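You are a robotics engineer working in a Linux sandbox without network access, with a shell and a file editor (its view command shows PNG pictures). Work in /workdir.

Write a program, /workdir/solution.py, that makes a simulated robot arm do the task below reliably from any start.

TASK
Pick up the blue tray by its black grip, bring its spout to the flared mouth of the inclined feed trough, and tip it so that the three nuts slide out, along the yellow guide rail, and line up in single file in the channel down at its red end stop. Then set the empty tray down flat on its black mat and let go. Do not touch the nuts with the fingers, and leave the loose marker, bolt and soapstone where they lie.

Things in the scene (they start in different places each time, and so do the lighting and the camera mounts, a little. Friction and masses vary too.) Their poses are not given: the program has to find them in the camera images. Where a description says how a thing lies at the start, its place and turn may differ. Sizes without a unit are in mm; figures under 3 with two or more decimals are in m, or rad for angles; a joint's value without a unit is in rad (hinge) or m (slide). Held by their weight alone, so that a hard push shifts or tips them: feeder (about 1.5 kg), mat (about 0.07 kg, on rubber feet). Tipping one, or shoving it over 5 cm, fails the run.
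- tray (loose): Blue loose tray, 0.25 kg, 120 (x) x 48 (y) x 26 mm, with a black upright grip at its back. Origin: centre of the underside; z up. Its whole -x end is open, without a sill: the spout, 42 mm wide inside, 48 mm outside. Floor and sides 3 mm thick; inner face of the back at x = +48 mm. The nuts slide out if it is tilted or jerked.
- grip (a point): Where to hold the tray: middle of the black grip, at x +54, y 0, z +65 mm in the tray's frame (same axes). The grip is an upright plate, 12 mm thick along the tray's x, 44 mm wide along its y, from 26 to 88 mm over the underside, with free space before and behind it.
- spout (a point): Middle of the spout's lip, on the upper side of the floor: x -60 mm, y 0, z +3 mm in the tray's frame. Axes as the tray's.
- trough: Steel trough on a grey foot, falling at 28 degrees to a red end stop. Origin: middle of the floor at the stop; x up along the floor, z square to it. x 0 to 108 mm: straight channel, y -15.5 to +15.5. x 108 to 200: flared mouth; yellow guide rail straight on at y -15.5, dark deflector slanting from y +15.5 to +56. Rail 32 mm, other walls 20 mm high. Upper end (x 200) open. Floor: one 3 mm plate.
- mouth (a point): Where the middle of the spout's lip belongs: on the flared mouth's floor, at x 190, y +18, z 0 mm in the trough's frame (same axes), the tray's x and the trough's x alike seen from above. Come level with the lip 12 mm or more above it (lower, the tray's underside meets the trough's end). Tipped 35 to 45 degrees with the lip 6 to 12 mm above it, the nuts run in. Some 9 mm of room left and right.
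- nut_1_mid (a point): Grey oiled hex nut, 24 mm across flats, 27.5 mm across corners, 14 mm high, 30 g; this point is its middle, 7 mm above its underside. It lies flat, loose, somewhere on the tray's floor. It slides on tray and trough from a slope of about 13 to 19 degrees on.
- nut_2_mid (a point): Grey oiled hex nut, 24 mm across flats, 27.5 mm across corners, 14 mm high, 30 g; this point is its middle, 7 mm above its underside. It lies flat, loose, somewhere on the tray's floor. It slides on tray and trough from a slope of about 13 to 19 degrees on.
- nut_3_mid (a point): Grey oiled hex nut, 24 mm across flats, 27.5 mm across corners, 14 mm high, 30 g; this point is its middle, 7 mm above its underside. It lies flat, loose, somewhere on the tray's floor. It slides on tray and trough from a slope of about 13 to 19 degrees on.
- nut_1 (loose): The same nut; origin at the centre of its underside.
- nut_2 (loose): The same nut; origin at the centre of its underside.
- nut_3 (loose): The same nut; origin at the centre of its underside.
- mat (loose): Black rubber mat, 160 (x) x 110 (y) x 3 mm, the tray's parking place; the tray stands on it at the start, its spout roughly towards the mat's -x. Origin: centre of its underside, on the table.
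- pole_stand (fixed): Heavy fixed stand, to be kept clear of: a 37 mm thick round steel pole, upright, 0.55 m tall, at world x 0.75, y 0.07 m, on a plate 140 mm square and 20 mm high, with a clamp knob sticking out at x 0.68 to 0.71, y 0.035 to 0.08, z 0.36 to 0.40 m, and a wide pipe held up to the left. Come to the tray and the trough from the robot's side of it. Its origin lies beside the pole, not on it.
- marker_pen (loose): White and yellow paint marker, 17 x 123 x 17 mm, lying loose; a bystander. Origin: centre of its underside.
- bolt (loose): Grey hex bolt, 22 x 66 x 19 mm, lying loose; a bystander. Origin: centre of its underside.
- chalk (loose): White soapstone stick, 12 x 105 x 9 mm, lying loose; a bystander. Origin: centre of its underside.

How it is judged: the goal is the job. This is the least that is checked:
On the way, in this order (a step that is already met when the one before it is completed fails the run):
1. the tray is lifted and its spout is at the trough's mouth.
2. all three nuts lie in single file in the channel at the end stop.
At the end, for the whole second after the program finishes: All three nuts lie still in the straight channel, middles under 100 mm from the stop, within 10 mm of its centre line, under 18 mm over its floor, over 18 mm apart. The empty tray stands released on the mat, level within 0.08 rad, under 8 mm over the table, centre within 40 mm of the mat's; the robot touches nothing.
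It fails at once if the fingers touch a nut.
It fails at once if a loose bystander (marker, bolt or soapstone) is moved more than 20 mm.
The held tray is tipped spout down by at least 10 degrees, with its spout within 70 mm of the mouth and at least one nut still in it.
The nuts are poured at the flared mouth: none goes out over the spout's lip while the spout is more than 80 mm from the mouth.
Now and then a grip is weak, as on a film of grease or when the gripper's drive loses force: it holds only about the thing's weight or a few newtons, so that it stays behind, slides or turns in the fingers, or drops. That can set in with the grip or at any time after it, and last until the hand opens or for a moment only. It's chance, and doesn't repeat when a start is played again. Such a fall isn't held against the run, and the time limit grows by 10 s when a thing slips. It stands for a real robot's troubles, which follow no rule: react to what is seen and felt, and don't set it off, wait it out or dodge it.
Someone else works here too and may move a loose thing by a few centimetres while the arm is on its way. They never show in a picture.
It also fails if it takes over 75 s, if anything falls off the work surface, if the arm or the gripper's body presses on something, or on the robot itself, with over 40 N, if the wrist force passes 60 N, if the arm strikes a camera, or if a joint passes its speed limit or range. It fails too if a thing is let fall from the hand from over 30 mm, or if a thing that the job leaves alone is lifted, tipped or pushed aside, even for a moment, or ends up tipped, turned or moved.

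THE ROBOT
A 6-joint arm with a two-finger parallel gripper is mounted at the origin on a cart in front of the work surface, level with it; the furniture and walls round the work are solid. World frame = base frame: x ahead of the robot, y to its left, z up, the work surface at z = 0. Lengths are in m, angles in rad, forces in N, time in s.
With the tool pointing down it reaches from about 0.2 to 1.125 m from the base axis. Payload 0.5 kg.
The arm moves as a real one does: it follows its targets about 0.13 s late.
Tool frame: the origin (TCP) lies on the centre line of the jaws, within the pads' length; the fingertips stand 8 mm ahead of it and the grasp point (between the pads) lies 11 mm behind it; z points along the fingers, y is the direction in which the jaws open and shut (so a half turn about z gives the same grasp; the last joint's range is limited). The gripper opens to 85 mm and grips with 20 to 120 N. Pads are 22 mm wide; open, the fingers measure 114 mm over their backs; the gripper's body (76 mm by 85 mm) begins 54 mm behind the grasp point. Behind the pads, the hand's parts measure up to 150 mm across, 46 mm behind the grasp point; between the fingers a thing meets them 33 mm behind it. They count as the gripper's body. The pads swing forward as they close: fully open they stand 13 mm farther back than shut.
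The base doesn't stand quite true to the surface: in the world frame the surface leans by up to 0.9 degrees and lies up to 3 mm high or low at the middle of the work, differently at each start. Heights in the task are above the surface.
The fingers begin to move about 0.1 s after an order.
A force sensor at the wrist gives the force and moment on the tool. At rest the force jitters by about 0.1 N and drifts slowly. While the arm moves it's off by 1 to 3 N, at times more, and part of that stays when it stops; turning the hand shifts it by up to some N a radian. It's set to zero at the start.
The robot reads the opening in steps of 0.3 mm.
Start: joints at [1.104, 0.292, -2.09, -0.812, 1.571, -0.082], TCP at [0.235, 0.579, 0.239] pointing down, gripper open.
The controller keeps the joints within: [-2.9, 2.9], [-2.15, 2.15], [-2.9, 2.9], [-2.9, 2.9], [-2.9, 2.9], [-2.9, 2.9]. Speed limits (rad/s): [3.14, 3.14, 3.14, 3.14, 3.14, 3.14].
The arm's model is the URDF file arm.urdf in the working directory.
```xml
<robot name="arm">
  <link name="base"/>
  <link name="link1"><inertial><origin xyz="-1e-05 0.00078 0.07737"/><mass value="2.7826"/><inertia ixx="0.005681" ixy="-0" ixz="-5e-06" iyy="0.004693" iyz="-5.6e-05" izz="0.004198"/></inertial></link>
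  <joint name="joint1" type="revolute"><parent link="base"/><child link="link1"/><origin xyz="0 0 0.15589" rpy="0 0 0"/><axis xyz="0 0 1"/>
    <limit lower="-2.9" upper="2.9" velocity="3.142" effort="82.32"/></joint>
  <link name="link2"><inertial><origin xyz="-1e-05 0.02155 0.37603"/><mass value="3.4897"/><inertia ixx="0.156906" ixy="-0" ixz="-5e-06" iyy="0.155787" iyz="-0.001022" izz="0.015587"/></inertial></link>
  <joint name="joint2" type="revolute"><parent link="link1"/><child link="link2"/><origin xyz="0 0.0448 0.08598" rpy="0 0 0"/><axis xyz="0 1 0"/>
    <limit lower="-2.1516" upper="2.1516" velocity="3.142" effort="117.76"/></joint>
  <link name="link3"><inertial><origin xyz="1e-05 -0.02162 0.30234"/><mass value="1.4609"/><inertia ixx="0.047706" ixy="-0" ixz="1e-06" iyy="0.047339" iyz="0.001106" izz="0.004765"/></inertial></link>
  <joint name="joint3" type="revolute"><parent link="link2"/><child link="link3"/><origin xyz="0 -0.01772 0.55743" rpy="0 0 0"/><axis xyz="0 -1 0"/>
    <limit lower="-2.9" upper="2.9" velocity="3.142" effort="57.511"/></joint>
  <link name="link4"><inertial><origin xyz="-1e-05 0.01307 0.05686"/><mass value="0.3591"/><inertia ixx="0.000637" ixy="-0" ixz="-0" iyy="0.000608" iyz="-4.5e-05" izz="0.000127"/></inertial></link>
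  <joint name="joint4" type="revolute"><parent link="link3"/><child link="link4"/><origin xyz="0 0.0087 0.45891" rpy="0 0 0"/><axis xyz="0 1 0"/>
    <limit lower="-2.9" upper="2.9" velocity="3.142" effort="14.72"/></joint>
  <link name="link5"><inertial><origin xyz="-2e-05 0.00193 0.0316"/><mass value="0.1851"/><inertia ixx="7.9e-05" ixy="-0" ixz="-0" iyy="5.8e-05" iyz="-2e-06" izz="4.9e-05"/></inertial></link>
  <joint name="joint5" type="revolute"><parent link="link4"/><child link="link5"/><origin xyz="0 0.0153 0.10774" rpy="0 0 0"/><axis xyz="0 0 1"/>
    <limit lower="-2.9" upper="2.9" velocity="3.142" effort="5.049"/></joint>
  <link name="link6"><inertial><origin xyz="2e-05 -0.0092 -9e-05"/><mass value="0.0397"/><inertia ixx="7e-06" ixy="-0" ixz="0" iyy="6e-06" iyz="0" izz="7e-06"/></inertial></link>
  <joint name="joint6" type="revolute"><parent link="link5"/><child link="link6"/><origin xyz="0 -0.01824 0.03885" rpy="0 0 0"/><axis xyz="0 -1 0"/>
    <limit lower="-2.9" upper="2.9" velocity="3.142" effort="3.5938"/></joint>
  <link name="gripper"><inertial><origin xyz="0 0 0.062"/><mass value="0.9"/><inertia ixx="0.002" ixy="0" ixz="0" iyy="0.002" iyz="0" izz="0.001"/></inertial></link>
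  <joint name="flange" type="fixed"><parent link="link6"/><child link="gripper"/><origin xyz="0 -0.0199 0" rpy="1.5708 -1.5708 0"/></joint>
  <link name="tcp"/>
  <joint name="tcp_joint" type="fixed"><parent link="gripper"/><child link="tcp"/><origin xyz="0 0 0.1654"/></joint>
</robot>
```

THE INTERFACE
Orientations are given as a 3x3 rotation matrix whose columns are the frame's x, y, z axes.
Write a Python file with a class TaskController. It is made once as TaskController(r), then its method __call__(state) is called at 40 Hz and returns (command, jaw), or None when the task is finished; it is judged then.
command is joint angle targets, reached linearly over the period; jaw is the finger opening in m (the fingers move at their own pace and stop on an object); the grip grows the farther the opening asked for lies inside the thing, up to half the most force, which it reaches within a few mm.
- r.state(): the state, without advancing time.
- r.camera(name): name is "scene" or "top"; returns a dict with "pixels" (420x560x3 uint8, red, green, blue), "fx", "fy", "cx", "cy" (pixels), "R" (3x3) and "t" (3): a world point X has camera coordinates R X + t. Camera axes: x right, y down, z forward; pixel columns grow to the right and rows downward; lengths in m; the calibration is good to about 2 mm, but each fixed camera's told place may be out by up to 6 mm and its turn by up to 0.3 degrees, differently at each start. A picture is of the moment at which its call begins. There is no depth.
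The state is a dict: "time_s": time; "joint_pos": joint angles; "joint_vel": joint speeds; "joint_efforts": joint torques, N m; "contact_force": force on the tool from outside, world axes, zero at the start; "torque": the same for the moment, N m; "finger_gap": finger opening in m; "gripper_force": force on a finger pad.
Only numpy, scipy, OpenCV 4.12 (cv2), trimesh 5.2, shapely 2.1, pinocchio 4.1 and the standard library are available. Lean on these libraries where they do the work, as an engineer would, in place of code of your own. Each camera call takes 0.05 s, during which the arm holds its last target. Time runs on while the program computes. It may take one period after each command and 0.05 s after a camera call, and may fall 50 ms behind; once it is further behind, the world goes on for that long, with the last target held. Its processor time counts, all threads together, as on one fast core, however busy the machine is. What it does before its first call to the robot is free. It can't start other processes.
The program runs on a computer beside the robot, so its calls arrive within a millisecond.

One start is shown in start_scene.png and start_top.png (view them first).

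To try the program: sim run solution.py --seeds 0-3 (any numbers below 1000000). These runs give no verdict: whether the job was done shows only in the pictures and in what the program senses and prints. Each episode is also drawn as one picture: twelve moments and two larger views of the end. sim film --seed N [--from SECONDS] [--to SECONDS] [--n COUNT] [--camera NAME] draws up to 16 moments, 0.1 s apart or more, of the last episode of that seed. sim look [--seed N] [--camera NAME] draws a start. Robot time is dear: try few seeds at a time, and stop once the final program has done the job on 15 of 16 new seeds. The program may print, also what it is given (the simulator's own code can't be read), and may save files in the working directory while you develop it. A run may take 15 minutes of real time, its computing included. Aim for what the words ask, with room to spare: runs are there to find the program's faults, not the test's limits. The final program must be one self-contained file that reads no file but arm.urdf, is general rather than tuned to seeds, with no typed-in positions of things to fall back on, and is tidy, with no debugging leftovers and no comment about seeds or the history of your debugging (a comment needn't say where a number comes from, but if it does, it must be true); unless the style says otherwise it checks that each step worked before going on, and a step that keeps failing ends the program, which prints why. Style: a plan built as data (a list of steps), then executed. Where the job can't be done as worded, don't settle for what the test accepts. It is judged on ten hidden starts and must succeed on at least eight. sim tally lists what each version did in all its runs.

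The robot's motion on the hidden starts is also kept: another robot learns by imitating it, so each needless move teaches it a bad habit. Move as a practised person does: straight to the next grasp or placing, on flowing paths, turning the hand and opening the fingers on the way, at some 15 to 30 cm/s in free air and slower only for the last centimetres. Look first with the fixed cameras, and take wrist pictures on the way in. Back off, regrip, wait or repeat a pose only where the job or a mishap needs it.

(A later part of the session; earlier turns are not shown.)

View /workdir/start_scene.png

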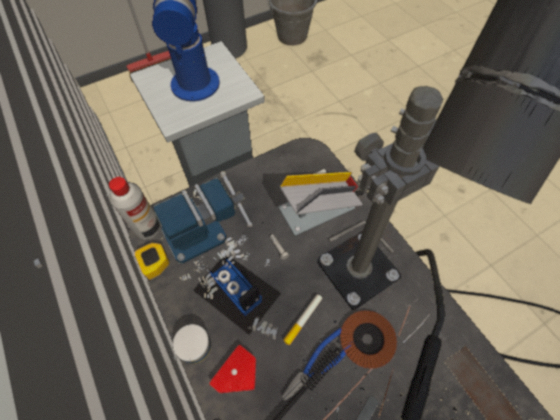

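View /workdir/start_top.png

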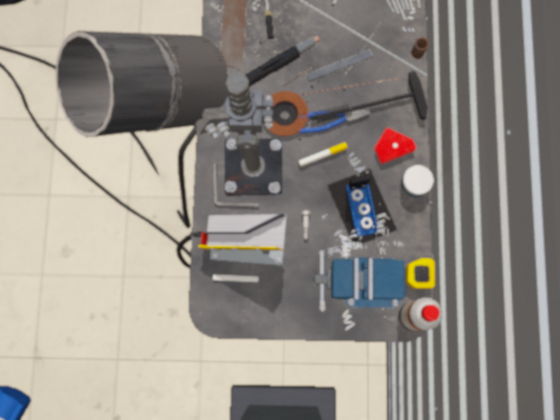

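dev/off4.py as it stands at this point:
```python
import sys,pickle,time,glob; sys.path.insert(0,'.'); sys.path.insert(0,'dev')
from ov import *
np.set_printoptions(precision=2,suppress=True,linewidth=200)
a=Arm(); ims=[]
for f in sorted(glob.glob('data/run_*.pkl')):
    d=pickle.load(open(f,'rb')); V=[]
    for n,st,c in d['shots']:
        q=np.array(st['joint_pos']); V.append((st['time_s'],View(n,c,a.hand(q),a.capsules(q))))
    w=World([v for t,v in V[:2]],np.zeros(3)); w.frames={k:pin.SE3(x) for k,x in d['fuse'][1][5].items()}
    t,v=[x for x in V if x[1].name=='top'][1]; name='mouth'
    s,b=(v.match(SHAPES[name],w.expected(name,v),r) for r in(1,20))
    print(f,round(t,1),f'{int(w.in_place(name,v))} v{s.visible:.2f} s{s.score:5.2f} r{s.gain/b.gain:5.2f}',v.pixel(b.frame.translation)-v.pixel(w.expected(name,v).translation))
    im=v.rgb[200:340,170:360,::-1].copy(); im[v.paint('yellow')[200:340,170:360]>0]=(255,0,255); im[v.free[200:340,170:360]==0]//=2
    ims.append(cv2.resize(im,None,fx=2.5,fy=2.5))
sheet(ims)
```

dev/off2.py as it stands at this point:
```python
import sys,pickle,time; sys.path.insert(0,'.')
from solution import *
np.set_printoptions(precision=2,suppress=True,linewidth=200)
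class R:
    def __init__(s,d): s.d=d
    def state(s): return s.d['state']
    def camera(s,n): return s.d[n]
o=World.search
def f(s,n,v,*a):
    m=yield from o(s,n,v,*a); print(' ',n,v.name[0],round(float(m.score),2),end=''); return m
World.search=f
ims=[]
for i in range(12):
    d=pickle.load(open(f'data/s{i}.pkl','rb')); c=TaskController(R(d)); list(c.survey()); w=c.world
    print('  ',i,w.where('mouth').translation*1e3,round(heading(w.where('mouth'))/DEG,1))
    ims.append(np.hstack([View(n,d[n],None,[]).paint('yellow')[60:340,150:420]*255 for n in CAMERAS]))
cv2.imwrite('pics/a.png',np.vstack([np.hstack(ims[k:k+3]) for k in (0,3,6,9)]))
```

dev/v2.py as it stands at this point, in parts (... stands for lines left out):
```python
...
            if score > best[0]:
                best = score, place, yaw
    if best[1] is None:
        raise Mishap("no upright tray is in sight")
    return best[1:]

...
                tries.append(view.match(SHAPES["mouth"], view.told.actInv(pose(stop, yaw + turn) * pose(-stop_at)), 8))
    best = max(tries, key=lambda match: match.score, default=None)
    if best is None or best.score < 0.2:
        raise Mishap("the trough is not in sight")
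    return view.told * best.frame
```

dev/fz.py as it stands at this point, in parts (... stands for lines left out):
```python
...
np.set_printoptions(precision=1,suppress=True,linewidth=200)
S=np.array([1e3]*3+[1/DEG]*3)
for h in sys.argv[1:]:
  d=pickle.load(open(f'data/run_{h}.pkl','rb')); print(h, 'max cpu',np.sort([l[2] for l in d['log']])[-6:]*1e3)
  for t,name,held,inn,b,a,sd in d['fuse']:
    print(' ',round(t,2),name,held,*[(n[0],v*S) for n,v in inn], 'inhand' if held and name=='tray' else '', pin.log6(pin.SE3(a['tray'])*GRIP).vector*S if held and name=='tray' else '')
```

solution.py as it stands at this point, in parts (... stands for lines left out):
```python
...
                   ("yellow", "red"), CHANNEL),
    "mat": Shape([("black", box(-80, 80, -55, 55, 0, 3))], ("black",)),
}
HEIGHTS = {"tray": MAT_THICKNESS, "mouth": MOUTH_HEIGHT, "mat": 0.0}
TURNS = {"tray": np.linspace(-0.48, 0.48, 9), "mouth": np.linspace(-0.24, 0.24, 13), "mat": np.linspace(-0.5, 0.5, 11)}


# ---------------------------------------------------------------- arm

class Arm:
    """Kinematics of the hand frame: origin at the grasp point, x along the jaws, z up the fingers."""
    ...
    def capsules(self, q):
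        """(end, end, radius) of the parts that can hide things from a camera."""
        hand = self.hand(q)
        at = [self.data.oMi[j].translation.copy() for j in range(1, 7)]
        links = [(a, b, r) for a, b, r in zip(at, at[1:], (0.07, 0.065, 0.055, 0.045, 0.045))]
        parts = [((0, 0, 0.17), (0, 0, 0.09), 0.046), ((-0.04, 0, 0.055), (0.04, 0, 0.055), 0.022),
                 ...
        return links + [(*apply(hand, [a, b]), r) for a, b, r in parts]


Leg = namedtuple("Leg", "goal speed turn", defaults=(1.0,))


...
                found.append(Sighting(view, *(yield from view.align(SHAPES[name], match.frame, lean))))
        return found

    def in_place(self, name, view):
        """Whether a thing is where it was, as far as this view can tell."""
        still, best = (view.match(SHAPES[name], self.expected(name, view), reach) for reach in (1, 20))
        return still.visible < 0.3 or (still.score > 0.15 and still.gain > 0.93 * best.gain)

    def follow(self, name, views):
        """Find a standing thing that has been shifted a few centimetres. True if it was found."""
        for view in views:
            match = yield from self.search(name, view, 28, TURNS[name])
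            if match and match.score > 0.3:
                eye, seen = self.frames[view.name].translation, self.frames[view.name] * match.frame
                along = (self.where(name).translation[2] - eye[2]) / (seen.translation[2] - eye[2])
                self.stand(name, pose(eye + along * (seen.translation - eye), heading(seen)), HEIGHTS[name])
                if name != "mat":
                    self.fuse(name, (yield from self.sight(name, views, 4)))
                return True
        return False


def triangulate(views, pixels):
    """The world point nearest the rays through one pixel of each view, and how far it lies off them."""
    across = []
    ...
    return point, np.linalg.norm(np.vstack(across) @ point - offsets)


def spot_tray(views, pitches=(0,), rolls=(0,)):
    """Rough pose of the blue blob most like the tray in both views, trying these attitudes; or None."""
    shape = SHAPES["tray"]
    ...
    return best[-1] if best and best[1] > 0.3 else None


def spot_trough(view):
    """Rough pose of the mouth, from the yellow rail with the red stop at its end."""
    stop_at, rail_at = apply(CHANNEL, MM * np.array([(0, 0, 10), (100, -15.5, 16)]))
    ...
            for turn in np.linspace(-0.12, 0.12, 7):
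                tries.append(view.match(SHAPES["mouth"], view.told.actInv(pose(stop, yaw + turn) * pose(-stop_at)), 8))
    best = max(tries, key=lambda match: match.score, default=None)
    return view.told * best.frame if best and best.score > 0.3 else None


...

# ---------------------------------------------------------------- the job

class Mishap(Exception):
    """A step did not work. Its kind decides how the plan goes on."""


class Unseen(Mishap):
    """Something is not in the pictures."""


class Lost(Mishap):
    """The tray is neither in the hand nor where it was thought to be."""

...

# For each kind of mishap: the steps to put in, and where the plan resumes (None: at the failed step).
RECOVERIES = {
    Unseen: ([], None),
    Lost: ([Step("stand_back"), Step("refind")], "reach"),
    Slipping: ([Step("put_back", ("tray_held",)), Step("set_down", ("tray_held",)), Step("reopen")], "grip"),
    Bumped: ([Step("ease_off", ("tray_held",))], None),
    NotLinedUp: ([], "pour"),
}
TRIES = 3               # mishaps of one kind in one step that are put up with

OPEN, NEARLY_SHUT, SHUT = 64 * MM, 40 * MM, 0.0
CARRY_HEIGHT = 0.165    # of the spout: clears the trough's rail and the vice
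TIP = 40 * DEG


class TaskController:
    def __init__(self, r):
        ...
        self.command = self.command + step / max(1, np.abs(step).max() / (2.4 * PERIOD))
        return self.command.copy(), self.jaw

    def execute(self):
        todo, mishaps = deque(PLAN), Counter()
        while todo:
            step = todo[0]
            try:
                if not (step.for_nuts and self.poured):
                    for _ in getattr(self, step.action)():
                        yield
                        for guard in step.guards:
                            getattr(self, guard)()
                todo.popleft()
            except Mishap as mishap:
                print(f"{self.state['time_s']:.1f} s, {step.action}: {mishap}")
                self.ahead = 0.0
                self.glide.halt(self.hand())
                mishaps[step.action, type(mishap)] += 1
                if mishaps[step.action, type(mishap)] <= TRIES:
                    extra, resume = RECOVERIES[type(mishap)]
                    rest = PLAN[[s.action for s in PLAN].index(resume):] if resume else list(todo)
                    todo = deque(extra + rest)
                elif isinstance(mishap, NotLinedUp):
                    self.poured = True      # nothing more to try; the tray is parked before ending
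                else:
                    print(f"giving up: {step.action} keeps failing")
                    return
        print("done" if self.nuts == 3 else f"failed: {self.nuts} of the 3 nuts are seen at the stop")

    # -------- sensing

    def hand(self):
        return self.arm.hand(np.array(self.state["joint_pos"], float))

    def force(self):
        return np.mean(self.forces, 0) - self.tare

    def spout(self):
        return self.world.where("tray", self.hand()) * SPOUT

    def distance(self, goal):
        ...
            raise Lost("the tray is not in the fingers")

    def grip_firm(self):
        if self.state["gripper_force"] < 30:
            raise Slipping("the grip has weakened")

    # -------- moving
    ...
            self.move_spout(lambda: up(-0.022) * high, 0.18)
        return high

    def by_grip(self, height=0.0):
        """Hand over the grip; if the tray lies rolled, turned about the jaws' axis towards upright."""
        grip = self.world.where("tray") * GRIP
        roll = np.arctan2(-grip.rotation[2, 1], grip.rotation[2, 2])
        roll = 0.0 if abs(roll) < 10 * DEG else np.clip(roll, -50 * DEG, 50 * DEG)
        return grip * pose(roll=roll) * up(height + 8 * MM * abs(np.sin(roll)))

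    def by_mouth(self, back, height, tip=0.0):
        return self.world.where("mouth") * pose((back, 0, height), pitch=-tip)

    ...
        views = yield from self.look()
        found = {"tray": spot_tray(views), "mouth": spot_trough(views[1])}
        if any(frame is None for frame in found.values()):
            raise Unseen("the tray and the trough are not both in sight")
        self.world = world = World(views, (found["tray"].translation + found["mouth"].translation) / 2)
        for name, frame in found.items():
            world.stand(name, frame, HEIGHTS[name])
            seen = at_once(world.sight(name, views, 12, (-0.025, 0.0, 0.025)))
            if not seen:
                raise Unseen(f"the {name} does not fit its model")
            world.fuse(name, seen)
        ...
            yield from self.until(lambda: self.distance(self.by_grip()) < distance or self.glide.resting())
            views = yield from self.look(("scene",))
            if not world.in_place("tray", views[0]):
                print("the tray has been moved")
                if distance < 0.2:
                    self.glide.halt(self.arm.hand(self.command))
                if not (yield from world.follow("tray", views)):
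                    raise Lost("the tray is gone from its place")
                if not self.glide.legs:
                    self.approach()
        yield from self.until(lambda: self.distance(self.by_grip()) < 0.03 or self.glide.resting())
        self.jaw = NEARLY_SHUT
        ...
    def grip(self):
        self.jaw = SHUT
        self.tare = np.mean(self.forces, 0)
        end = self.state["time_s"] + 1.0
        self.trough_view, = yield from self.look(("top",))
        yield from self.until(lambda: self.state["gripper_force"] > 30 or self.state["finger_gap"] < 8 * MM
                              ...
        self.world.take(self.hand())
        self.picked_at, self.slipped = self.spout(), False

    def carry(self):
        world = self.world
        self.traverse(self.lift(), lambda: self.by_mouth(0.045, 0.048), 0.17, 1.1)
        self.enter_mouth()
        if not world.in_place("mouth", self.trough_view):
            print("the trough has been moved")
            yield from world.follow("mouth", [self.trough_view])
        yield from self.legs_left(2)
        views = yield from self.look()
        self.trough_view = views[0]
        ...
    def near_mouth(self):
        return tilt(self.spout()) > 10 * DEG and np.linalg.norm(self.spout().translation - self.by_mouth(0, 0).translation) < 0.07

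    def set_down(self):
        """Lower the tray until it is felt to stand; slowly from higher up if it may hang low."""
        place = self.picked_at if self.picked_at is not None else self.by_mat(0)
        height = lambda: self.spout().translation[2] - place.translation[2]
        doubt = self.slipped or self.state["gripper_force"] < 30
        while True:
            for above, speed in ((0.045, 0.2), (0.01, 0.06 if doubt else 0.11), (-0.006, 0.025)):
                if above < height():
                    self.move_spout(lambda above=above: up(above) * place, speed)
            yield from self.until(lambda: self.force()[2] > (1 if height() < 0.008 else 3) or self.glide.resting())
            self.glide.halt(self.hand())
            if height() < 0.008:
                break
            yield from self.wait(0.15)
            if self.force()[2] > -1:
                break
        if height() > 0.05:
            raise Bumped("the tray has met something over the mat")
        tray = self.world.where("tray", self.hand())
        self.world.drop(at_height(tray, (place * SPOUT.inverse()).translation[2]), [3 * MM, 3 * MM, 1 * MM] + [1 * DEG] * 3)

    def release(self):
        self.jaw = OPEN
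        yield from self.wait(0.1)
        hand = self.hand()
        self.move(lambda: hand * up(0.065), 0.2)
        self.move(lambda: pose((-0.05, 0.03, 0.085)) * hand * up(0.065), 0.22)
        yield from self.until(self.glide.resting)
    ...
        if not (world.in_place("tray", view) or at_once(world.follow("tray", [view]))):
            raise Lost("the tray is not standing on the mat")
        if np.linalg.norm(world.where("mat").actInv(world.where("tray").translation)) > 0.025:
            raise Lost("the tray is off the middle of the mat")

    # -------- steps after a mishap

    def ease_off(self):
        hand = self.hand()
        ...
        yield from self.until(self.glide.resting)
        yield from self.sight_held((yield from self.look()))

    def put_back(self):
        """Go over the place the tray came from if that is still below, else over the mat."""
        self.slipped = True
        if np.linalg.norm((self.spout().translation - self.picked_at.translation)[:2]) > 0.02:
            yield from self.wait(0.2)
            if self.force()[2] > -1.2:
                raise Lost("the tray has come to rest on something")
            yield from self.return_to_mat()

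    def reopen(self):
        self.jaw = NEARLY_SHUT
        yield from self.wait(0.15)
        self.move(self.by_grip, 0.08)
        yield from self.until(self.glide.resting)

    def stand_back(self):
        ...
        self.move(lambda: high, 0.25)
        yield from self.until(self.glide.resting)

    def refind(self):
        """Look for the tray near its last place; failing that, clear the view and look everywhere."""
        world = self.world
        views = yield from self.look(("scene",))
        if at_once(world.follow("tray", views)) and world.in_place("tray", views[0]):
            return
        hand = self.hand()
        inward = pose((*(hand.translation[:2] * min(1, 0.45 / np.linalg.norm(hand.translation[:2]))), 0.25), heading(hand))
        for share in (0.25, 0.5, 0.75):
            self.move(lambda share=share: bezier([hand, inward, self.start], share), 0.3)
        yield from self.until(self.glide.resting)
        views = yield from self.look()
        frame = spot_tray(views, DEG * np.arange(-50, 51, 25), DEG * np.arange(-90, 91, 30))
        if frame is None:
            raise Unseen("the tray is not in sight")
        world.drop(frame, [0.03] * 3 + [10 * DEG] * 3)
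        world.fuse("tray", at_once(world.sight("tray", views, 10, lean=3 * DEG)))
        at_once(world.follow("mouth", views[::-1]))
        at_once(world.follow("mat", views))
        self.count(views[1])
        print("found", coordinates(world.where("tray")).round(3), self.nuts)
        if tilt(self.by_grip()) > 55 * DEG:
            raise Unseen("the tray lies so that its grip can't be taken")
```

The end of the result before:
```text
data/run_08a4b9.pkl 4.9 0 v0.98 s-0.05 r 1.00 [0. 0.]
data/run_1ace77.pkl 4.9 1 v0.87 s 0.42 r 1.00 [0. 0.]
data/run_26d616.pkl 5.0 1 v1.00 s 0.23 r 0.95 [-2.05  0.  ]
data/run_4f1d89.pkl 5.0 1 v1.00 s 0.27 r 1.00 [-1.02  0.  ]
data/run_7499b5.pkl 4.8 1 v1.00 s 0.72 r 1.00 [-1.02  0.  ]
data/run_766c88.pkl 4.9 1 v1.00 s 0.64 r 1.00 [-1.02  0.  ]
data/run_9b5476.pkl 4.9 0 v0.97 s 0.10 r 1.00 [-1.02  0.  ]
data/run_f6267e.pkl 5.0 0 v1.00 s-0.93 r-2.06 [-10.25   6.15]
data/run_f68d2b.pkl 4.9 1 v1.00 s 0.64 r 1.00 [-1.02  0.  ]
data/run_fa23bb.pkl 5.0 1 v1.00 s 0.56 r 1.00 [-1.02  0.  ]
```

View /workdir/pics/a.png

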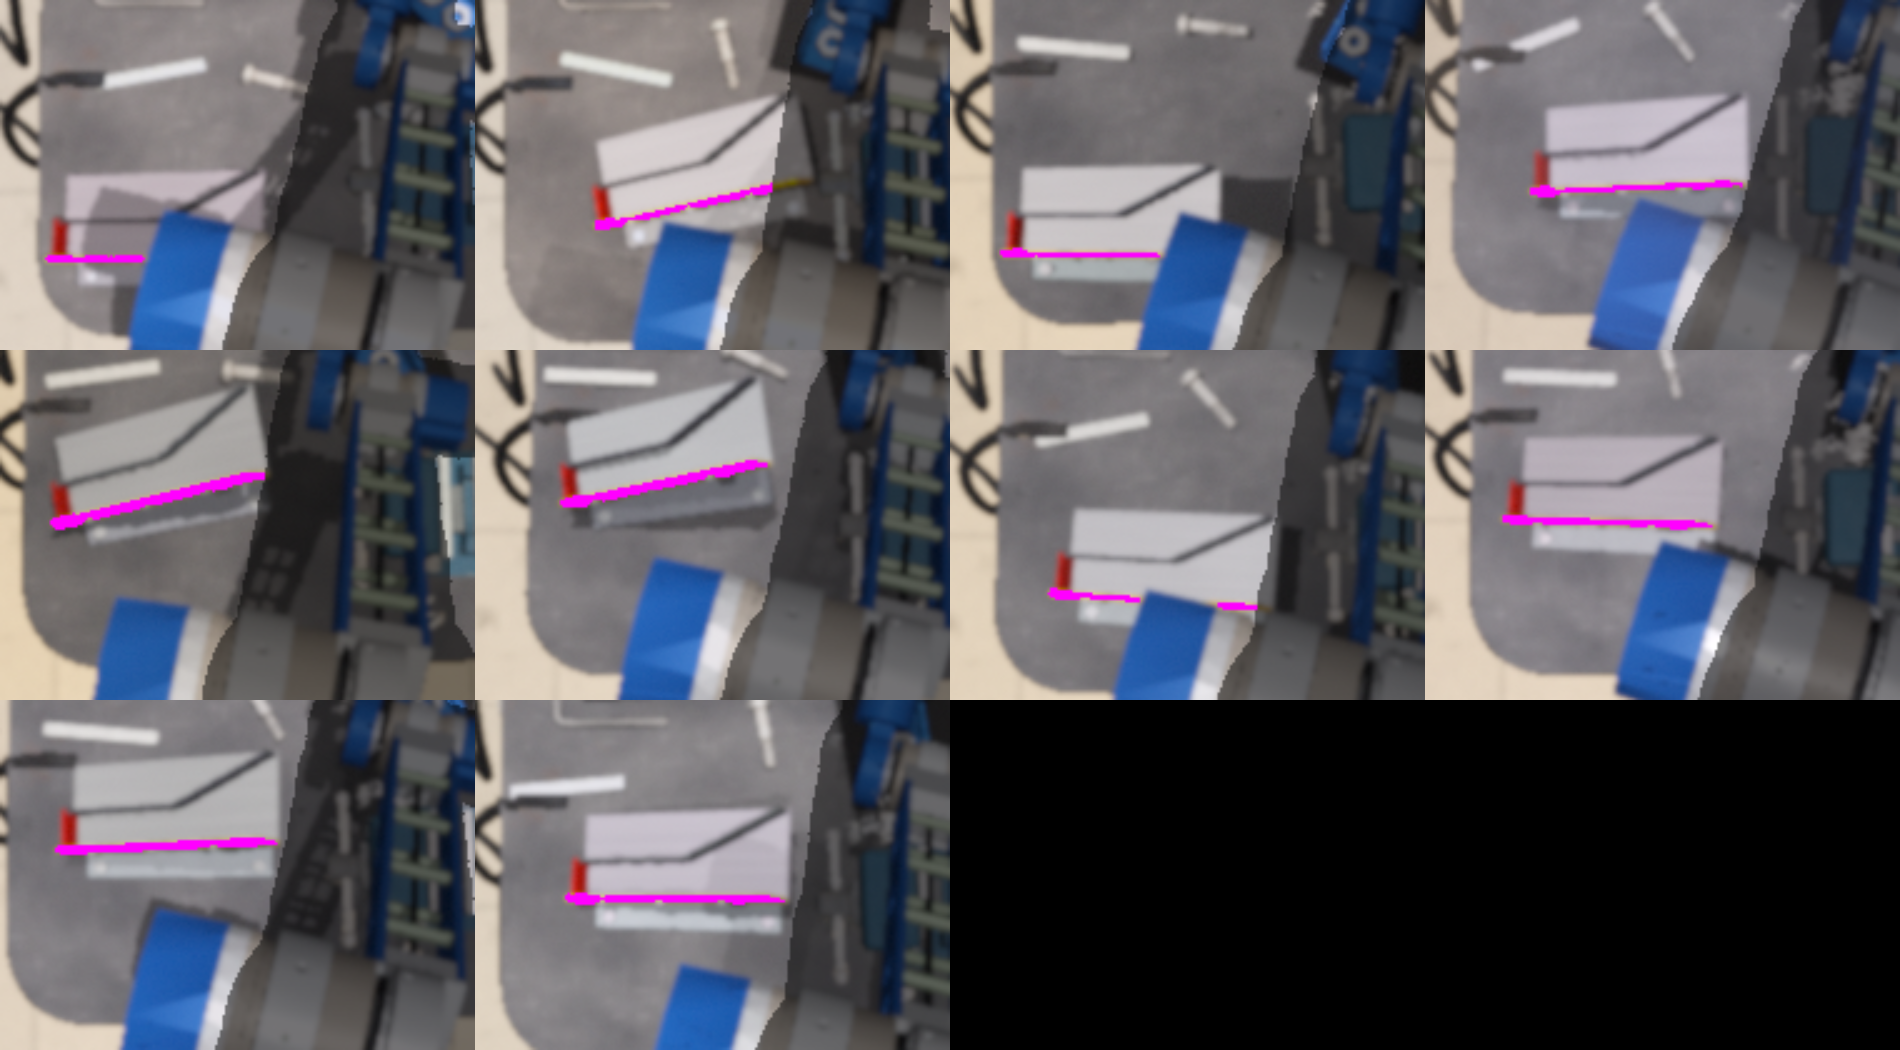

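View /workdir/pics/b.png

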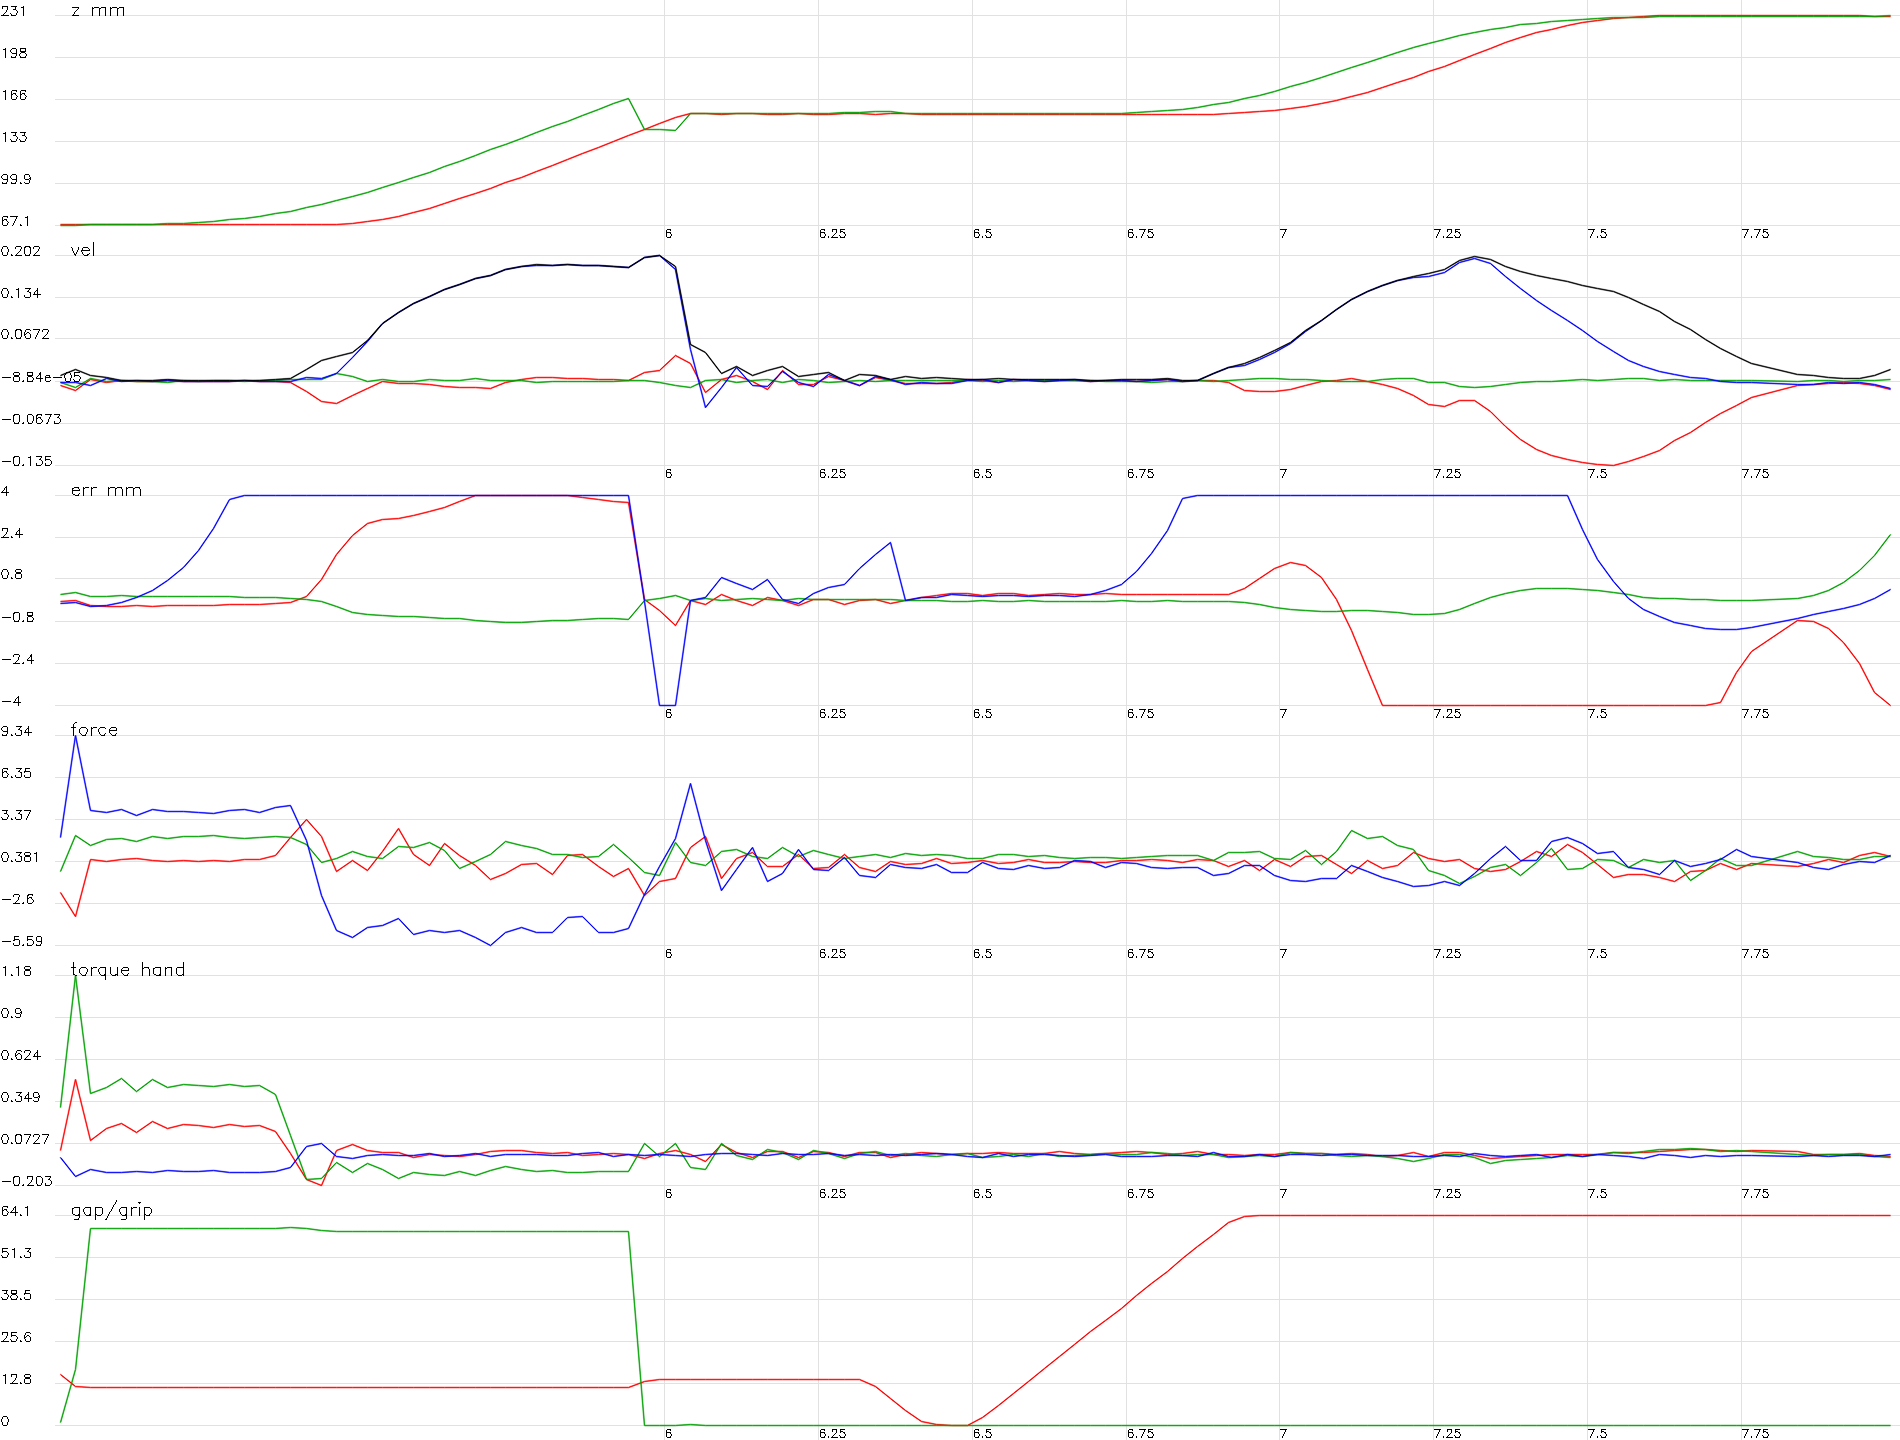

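```bash
cd /workdir; python3 - <<'E'
s=open('solution.py').read()
def rep(a,b):
    global s
    assert s.count(a)==1,(s.count(a),a); s=s.replace(a,b)
def between(a,b,new):
    global s
    i=s.index(a); j=s.index(b,i) if b else len(s); s=s[:i]+new+s[j:]
between("        at = [self.data.oMi[j]","Leg = namedtuple",'''        joints = [self.data.oMi[j].copy() for j in range(1, 7)]
        links = [(a.translation, b.translation, radius)
                 for a, b, radius in zip(joints, joints[1:], (0.07, 0.065, 0.055, 0.045, 0.045))]
        parts = [(joints[2], (0, 0, 0), (0, 0.115, 0), 0.05),          # elbow motor
                 (joints[3], (0, 0, 0), (0, -0.08, 0), 0.035),         # wrist motor
                 (hand, (0, 0, 0.17), (0, 0, 0.09), 0.046),            # gripper body
                 (hand, (-0.04, 0, 0.055), (0.04, 0, 0.055), 0.022),   # knuckles
                 (hand, (0, 0, 0.04), (0, 0, -0.005), 0.02)]           # fingers
        return links + [(*apply(frame, [a, b]), radius) for frame, a, b, radius in parts]


''')
between("    def in_place(","def triangulate(",'''    def in_place(self, name, view):
        """Whether a thing is where it was, as far as this view can tell."""
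        still, best = (view.match(SHAPES[name], self.expected(name, view), reach) for reach in (1, 20))
        return still.visible < 0.3 or (still.score > 0.15 and still.gain > 0.92 * best.gain)

    def follow(self, name, views):
        """Find a standing thing that may have been shifted a few centimetres. True if it was found."""
        for view in views:
            match = yield from self.search(name, view, 28, TURNS[name])
            if match and match.score > LIKENESS[name]:
                eye, seen = self.frames[view.name].translation, self.frames[view.name] * match.frame
                along = (self.where(name).translation[2] - eye[2]) / (seen.translation[2] - eye[2])
                self.stand(name, pose(eye + along * (seen.translation - eye), heading(seen)), HEIGHTS[name])
                if name != "mat":
                    self.fuse(name, (yield from self.sight(name, views, 4)))
                return True
        return False


''')
rep('''HEIGHTS = {"tray": MAT_THICKNESS, "mouth": MOUTH_HEIGHT, "mat": 0.0}
TURNS = {"tray": np.linspace(-0.48, 0.48, 9), "mouth": np.linspace(-0.24, 0.24, 13), "mat": np.linspace(-0.5, 0.5, 11)}
''','''HEIGHTS = {"tray": MAT_THICKNESS, "mouth": MOUTH_HEIGHT, "mat": 0.0}
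# When a thing is looked for afresh: the turns that are tried, and the least score that is believed.
TURNS = {"tray": np.linspace(-0.48, 0.48, 9), "mouth": np.linspace(-0.24, 0.24, 13),
         "mat": np.linspace(-0.5, 0.5, 11)}
LIKENESS = {"tray": 0.6, "mouth": 0.3, "mat": 0.3}
''')
between("def spot_tray(","def spot_trough(",'''def spot_tray(views, leans=(0.0,)):
    """Rough pose of the blue blob most like an upright tray in both views, or None."""
    shape = SHAPES["tray"]

    def rate(centre, angles):
        frame = pose(centre, *angles) * pose((0, 0, -13 * MM))
        matches = [view.match(shape, view.told.actInv(frame), 9) for view in views]
        origin, _ = triangulate(views, [v.pixel(m.frame.translation) for v, m in zip(views, matches)])
        return Match(sum(m.gain for m in matches), min(m.score for m in matches), 1.0, pose(origin, *angles))

    tries = []
    for pair in product(*(view.blobs("blue", 200) for view in views)):
        centre, miss = triangulate(views, [blob.mean(0) for blob in pair])
        if miss < 0.025 and -0.03 < centre[2] < 0.2:
            axis = np.linalg.eigh(np.cov(views[0].on_plane(pair[0], centre[2])[:, :2].T))[1][:, 1]
            yaws = np.arctan2(axis[1], axis[0]) + np.add.outer((0, np.pi), np.linspace(-0.16, 0.16, 5)).ravel()
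            tries += [rate(centre, angles) for angles in product(yaws, leans, leans)]
    best = max(tries, key=lambda match: match.gain, default=None)
    return best.frame if best and best.score > LIKENESS["tray"] else None


''')
rep('best and best.score > 0.3 else None','best and best.score > LIKENESS["mouth"] else None')
between("class Mishap","class Lost",'''class Mishap(Exception):
    """A step did not work. Its kind decides how the plan goes on."""


''')
s=s.replace("raise Unseen(","raise Mishap(").replace("    Unseen: ([], None),","    Mishap: ([], None),")
rep('''TRIES = 3               # mishaps of one kind in one step that are put up with
''','''RETRIES = 2             # after mishaps of one kind in one step
STEP_TIME = 12.0
''')
rep("TIP = 40 * DEG\n","TIP = 40 * DEG\nFIRM = 45.0             # least pad force of a sound grip\n")
between("    def execute(self):","    # -------- sensing",'''    def execute(self):
        todo, mishaps = deque(PLAN), Counter()
        while todo:
            step = todo[0]
            try:
                yield from self.perform(step)
                todo.popleft()
            except Mishap as mishap:
                print(f"{self.state['time_s']:.1f} s, {step.action}: {mishap}")
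                self.ahead = 0.0
                self.glide.legs.clear()
                if isinstance(mishap, (Lost, Bumped)):
                    self.glide.halt(self.hand())
                mishaps[step.action, type(mishap)] += 1
                if mishaps[step.action, type(mishap)] <= RETRIES:
                    extra, resume = RECOVERIES[type(mishap)]
                    rest = PLAN[[s.action for s in PLAN].index(resume):] if resume else list(todo)
                    todo = deque(extra + rest)
                elif isinstance(mishap, NotLinedUp):
                    self.poured = True      # nothing more to try; the tray is parked before ending
                else:
                    print(f"giving up: {step.action} keeps failing")
                    return
        print("done" if self.nuts == 3 else "failed: the three nuts are not seen in file at the stop")

    def perform(self, step):
        if step.for_nuts and self.poured:
            return
        end = self.state["time_s"] + STEP_TIME
        for _ in getattr(self, step.action)():
            yield
            for guard in step.guards:
                getattr(self, guard)()
            if self.state["time_s"] > end:
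                raise Mishap("it takes too long")

''')
rep('''        if self.state["gripper_force"] < 30:
            raise Slipping''','''        if self.state["gripper_force"] < FIRM:
            raise Slipping''')
between("    def by_grip(","    def by_mouth(",'''    def by_grip(self, height=0.0):
        return self.world.where("tray") * GRIP * up(height)

''')
rep('''                print("the tray has been moved")
                if distance < 0.2:''','''                if distance < 0.2:''')
rep('''                    raise Lost("the tray is gone from its place")
''','''                    raise Lost("the tray is gone from its place")
                print("the tray has been moved")
''')
between("        end = self.state[\"time_s\"] + 1.0","    def carry(",'''        end = self.state["time_s"] + 0.7
        self.trough_view, = yield from self.look(("top",))
        yield from self.until(lambda: self.state["gripper_force"] > FIRM or self.state["time_s"] > end)
        if not 8 * MM < self.state["finger_gap"] < 17 * MM:
            raise Lost("the fingers have not shut on the grip")
        self.world.take(self.hand())
        self.picked_at, self.slipped = self.spout(), False
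        self.grip_firm()

''')
rep('''        if not world.in_place("mouth", self.trough_view):
            print("the trough has been moved")
            yield from world.follow("mouth", [self.trough_view])
''','''        if not world.in_place("mouth", self.trough_view) and (yield from world.follow("mouth", [self.trough_view])):
            print("the trough has been moved")
''')
between("    def set_down(","    def release(",'''    def set_down(self):
        """Lower the tray until it is felt to stand; slowly from higher up if it may hang low."""
        place = self.picked_at if self.picked_at is not None else self.by_mat(0)
        height = lambda: self.spout().translation[2] - place.translation[2]
        doubt = self.slipped or self.state["gripper_force"] < FIRM
        while height() > 1 * MM:
            for above, speed in ((0.045, 0.2), (0.01, 0.06 if doubt else 0.11), (-0.006, 0.025)):
                if above < height():
                    self.move_spout(lambda above=above: up(above) * place, speed)
            yield from self.until(lambda: self.force()[2] > (1 if height() < 0.008 else 3) or self.glide.resting())
            self.glide.halt(self.hand())
            if height() < 0.008:
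                break
            yield from self.wait(0.25)
            if self.force()[2] > 0.5:
                break
        if height() > 0.05:
            raise Bumped("the tray has met something over the mat")
        tray = at_height(self.world.where("tray", self.hand()), (place * SPOUT.inverse()).translation[2])
        self.world.drop(tray, [3 * MM, 3 * MM, 1 * MM] + [1 * DEG] * 3)

''')
rep('''        yield from self.wait(0.1)
        hand = self.hand()
        self.move(lambda: hand * up(0.065), 0.2)''','''        yield from self.until(lambda: self.state["finger_gap"] > 14 * MM)
        hand = self.hand()
        self.move(lambda: hand * up(0.065), 0.2)''')
rep('''            raise Lost("the tray is off the middle of the mat")
''','''            raise Lost("the tray is off the middle of the mat")
        if self.nuts != 3:
            self.count(view)
''')
between("    def put_back(","    def reopen(",'''    def put_back(self):
        """Stay over the place the tray came from if that is still below, else go over the mat."""
        self.slipped = True
        spout = self.spout()
        if np.linalg.norm((spout.translation - self.picked_at.translation)[:2]) < 0.01:
            self.glide.halt(self.hand())
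            return
        high = at_height(pose(spout.translation, heading(spout)), CARRY_HEIGHT + 0.02)
        self.move_spout(lambda: high, 0.15)
        self.traverse(high, lambda: at_height(self.by_mat(0), CARRY_HEIGHT + 0.01), 0.17, 1.1)
        yield from self.legs_left(0)
        self.picked_at = None

''')
between("    def refind(",None,'''    def refind(self):
        """Look for the tray near its last place; failing that, clear the view and look everywhere."""
        world = self.world
        if at_once(world.follow("tray", (yield from self.look(("scene",))))):
            return
        hand = self.hand()
        if self.distance(self.start) > 0.3:
            inward = hand.translation[:2] * min(1, 0.45 / np.linalg.norm(hand.translation[:2]))
            for share in (0.25, 0.5, 0.75):
                self.move(lambda share=share: bezier([hand, pose((*inward, 0.25), heading(hand)), self.start], share), 0.3)
            yield from self.until(self.glide.resting)
        views = yield from self.look()
        frame = spot_tray(views, (-15 * DEG, 0.0, 15 * DEG))
        if frame is None:
            raise Mishap("no upright tray is in sight")
        world.drop(frame, [0.03] * 3 + [10 * DEG] * 3)
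        world.fuse("tray", at_once(world.sight("tray", views, 10, lean=3 * DEG)))
        at_once(world.follow("mouth", views[::-1]))
        at_once(world.follow("mat", views))
        self.count(views[1])
''')
open('solution.py','w').write(s)
E
python3 dev/off4.py; python3 dev/off2.py | cut -c1-120
cat > dev/off5.py <<'E'
import sys,pickle,time; sys.path.insert(0,'.')
import solution; from solution import *
a=Arm()
for h,t in (('7499b5',10.2),('08a4b9',11.7),('f68d2b',16.5),('4f1d89',0)):
    d=pickle.load(open(f'data/run_{h}.pkl','rb')); V=[]
    for n in CAMERAS:
        _,st,c=min((s for s in d['shots'] if s[0]==n),key=lambda s:abs(s[1]['time_s']-t)); q=np.array(st['joint_pos']); V.append(View(n,c,a.hand(q),a.capsules(q)))
    for th in (.7,.6,.5,.4,.3):
        LIKENESS['tray']=th; t0=time.process_time(); f=spot_tray(V,(-.26,0,.26)); print(h,th,f is not None and coordinates(f).round(2),round(time.process_time()-t0,2))
        if f is not None: break
    w=World(V,np.zeros(3)); w.frames={k:pin.SE3(x) for k,x in d['fuse'][1][5].items()}
    m=at_once(w.search('tray',V[1],28,TURNS['tray'])); print('   follow score',m and m.score)
E
python3 dev/off5.py
```

```text
data/run_08a4b9.pkl 4.9 1 v0.00 s-0.00 r-0.54 [17.4  19.45]
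data/run_1ace77.pkl 4.9 1 v0.27 s 0.58 r 1.00 [1.02 0.  ]
data/run_26d616.pkl 5.0 1 v0.48 s 0.27 r 0.98 [-2.05  0.  ]
data/run_4f1d89.pkl 5.0 1 v0.40 s 0.22 r 1.00 [0. 0.]
data/run_7499b5.pkl 4.8 1 v1.00 s 0.72 r 1.00 [-1.02  0.  ]
data/run_766c88.pkl 4.9 1 v1.00 s 0.64 r 1.00 [-1.02  0.  ]
data/run_9b5476.pkl 4.9 1 v0.15 s 0.28 r 1.00 [0. 0.]
data/run_f6267e.pkl 5.0 0 v0.99 s-0.93 r-3.28 [-10.25   6.15]
data/run_f68d2b.pkl 4.9 1 v1.00 s 0.64 r 1.00 [-1.02  0.  ]
data/run_fa23bb.pkl 5.0 1 v1.00 s 0.56 r 1.00 [-1.02  0.  ]
  tray t 0.89  tray s 0.87  mouth t 0.45  mouth s 0.81   0 [450.47 -27.05 120.38] -94.1
  tray t 0.88  tray s 0.91  mouth t 0.71  mouth s 0.88   1 [539.18   6.41 118.72] -79.5
  tray t 0.84  tray s 0.88  mouth t 0.43  mouth s 0.81   2 [434.03  13.78 118.6 ] -92.7
  tray t 0.91  tray s 0.85  mouth t 0.42  mouth s 0.91   3 [514.45 -32.76 117.33] -93.9
  tray t 0.88  tray s 0.82  mouth t 0.59  mouth s 0.82   4 [508.14 -37.03 120.03] -93.2
  tray t 0.89  tray s 0.94  mouth t 0.6  mouth s 0.77   5 [442.4    9.32 119.45] -91.8
  tray t 0.87  tray s 0.83  mouth t 0.3  mouth s 0.85   6 [494.13 -47.29 119.63] -87.7
  tray t 0.88  tray s 0.93  mouth t 0.58  mouth s 0.82   7 [526.81 -20.17 118.86] -90.4
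  tray t 0.84  tray s 0.8  mouth t 0.4  mouth s 0.8   8 [510.45 -50.11 117.93] -80.5
  tray t 0.89  tray s 0.87  mouth t 0.62  mouth s 0.86   9 [559.43   3.94 119.59] -81.1
  tray t 0.89  tray s 0.91  mouth t 0.56  mouth s 0.85   10 [484.89  36.16 119.33] -77.9
  tray t 0.86  tray s 0.84  mouth t 0.49  mouth s 0.86   11 [491.1   35.73 117.9 ] -85.1
7499b5 0.7 False 0.63
7499b5 0.6 False 0.68
7499b5 0.5 False 0.68
7499b5 0.4 [ 0.64 -0.07 -0.    1.09  0.26 -0.26] 0.64
   follow score 0.64984626
08a4b9 0.7 False 0.7
08a4b9 0.6 False 0.73
08a4b9 0.5 False 0.71
08a4b9 0.4 False 0.7
08a4b9 0.3 False 0.68
   follow score None
f68d2b 0.7 False 0.33
f68d2b 0.6 False 0.31
f68d2b 0.5 False 0.32
f68d2b 0.4 False 0.31
f68d2b 0.3 False 0.31
   follow score 0.9240227
4f1d89 0.7 [ 0.66 -0.19  0.    0.18 -0.   -0.26] 0.62
   follow score 0.83744454
```

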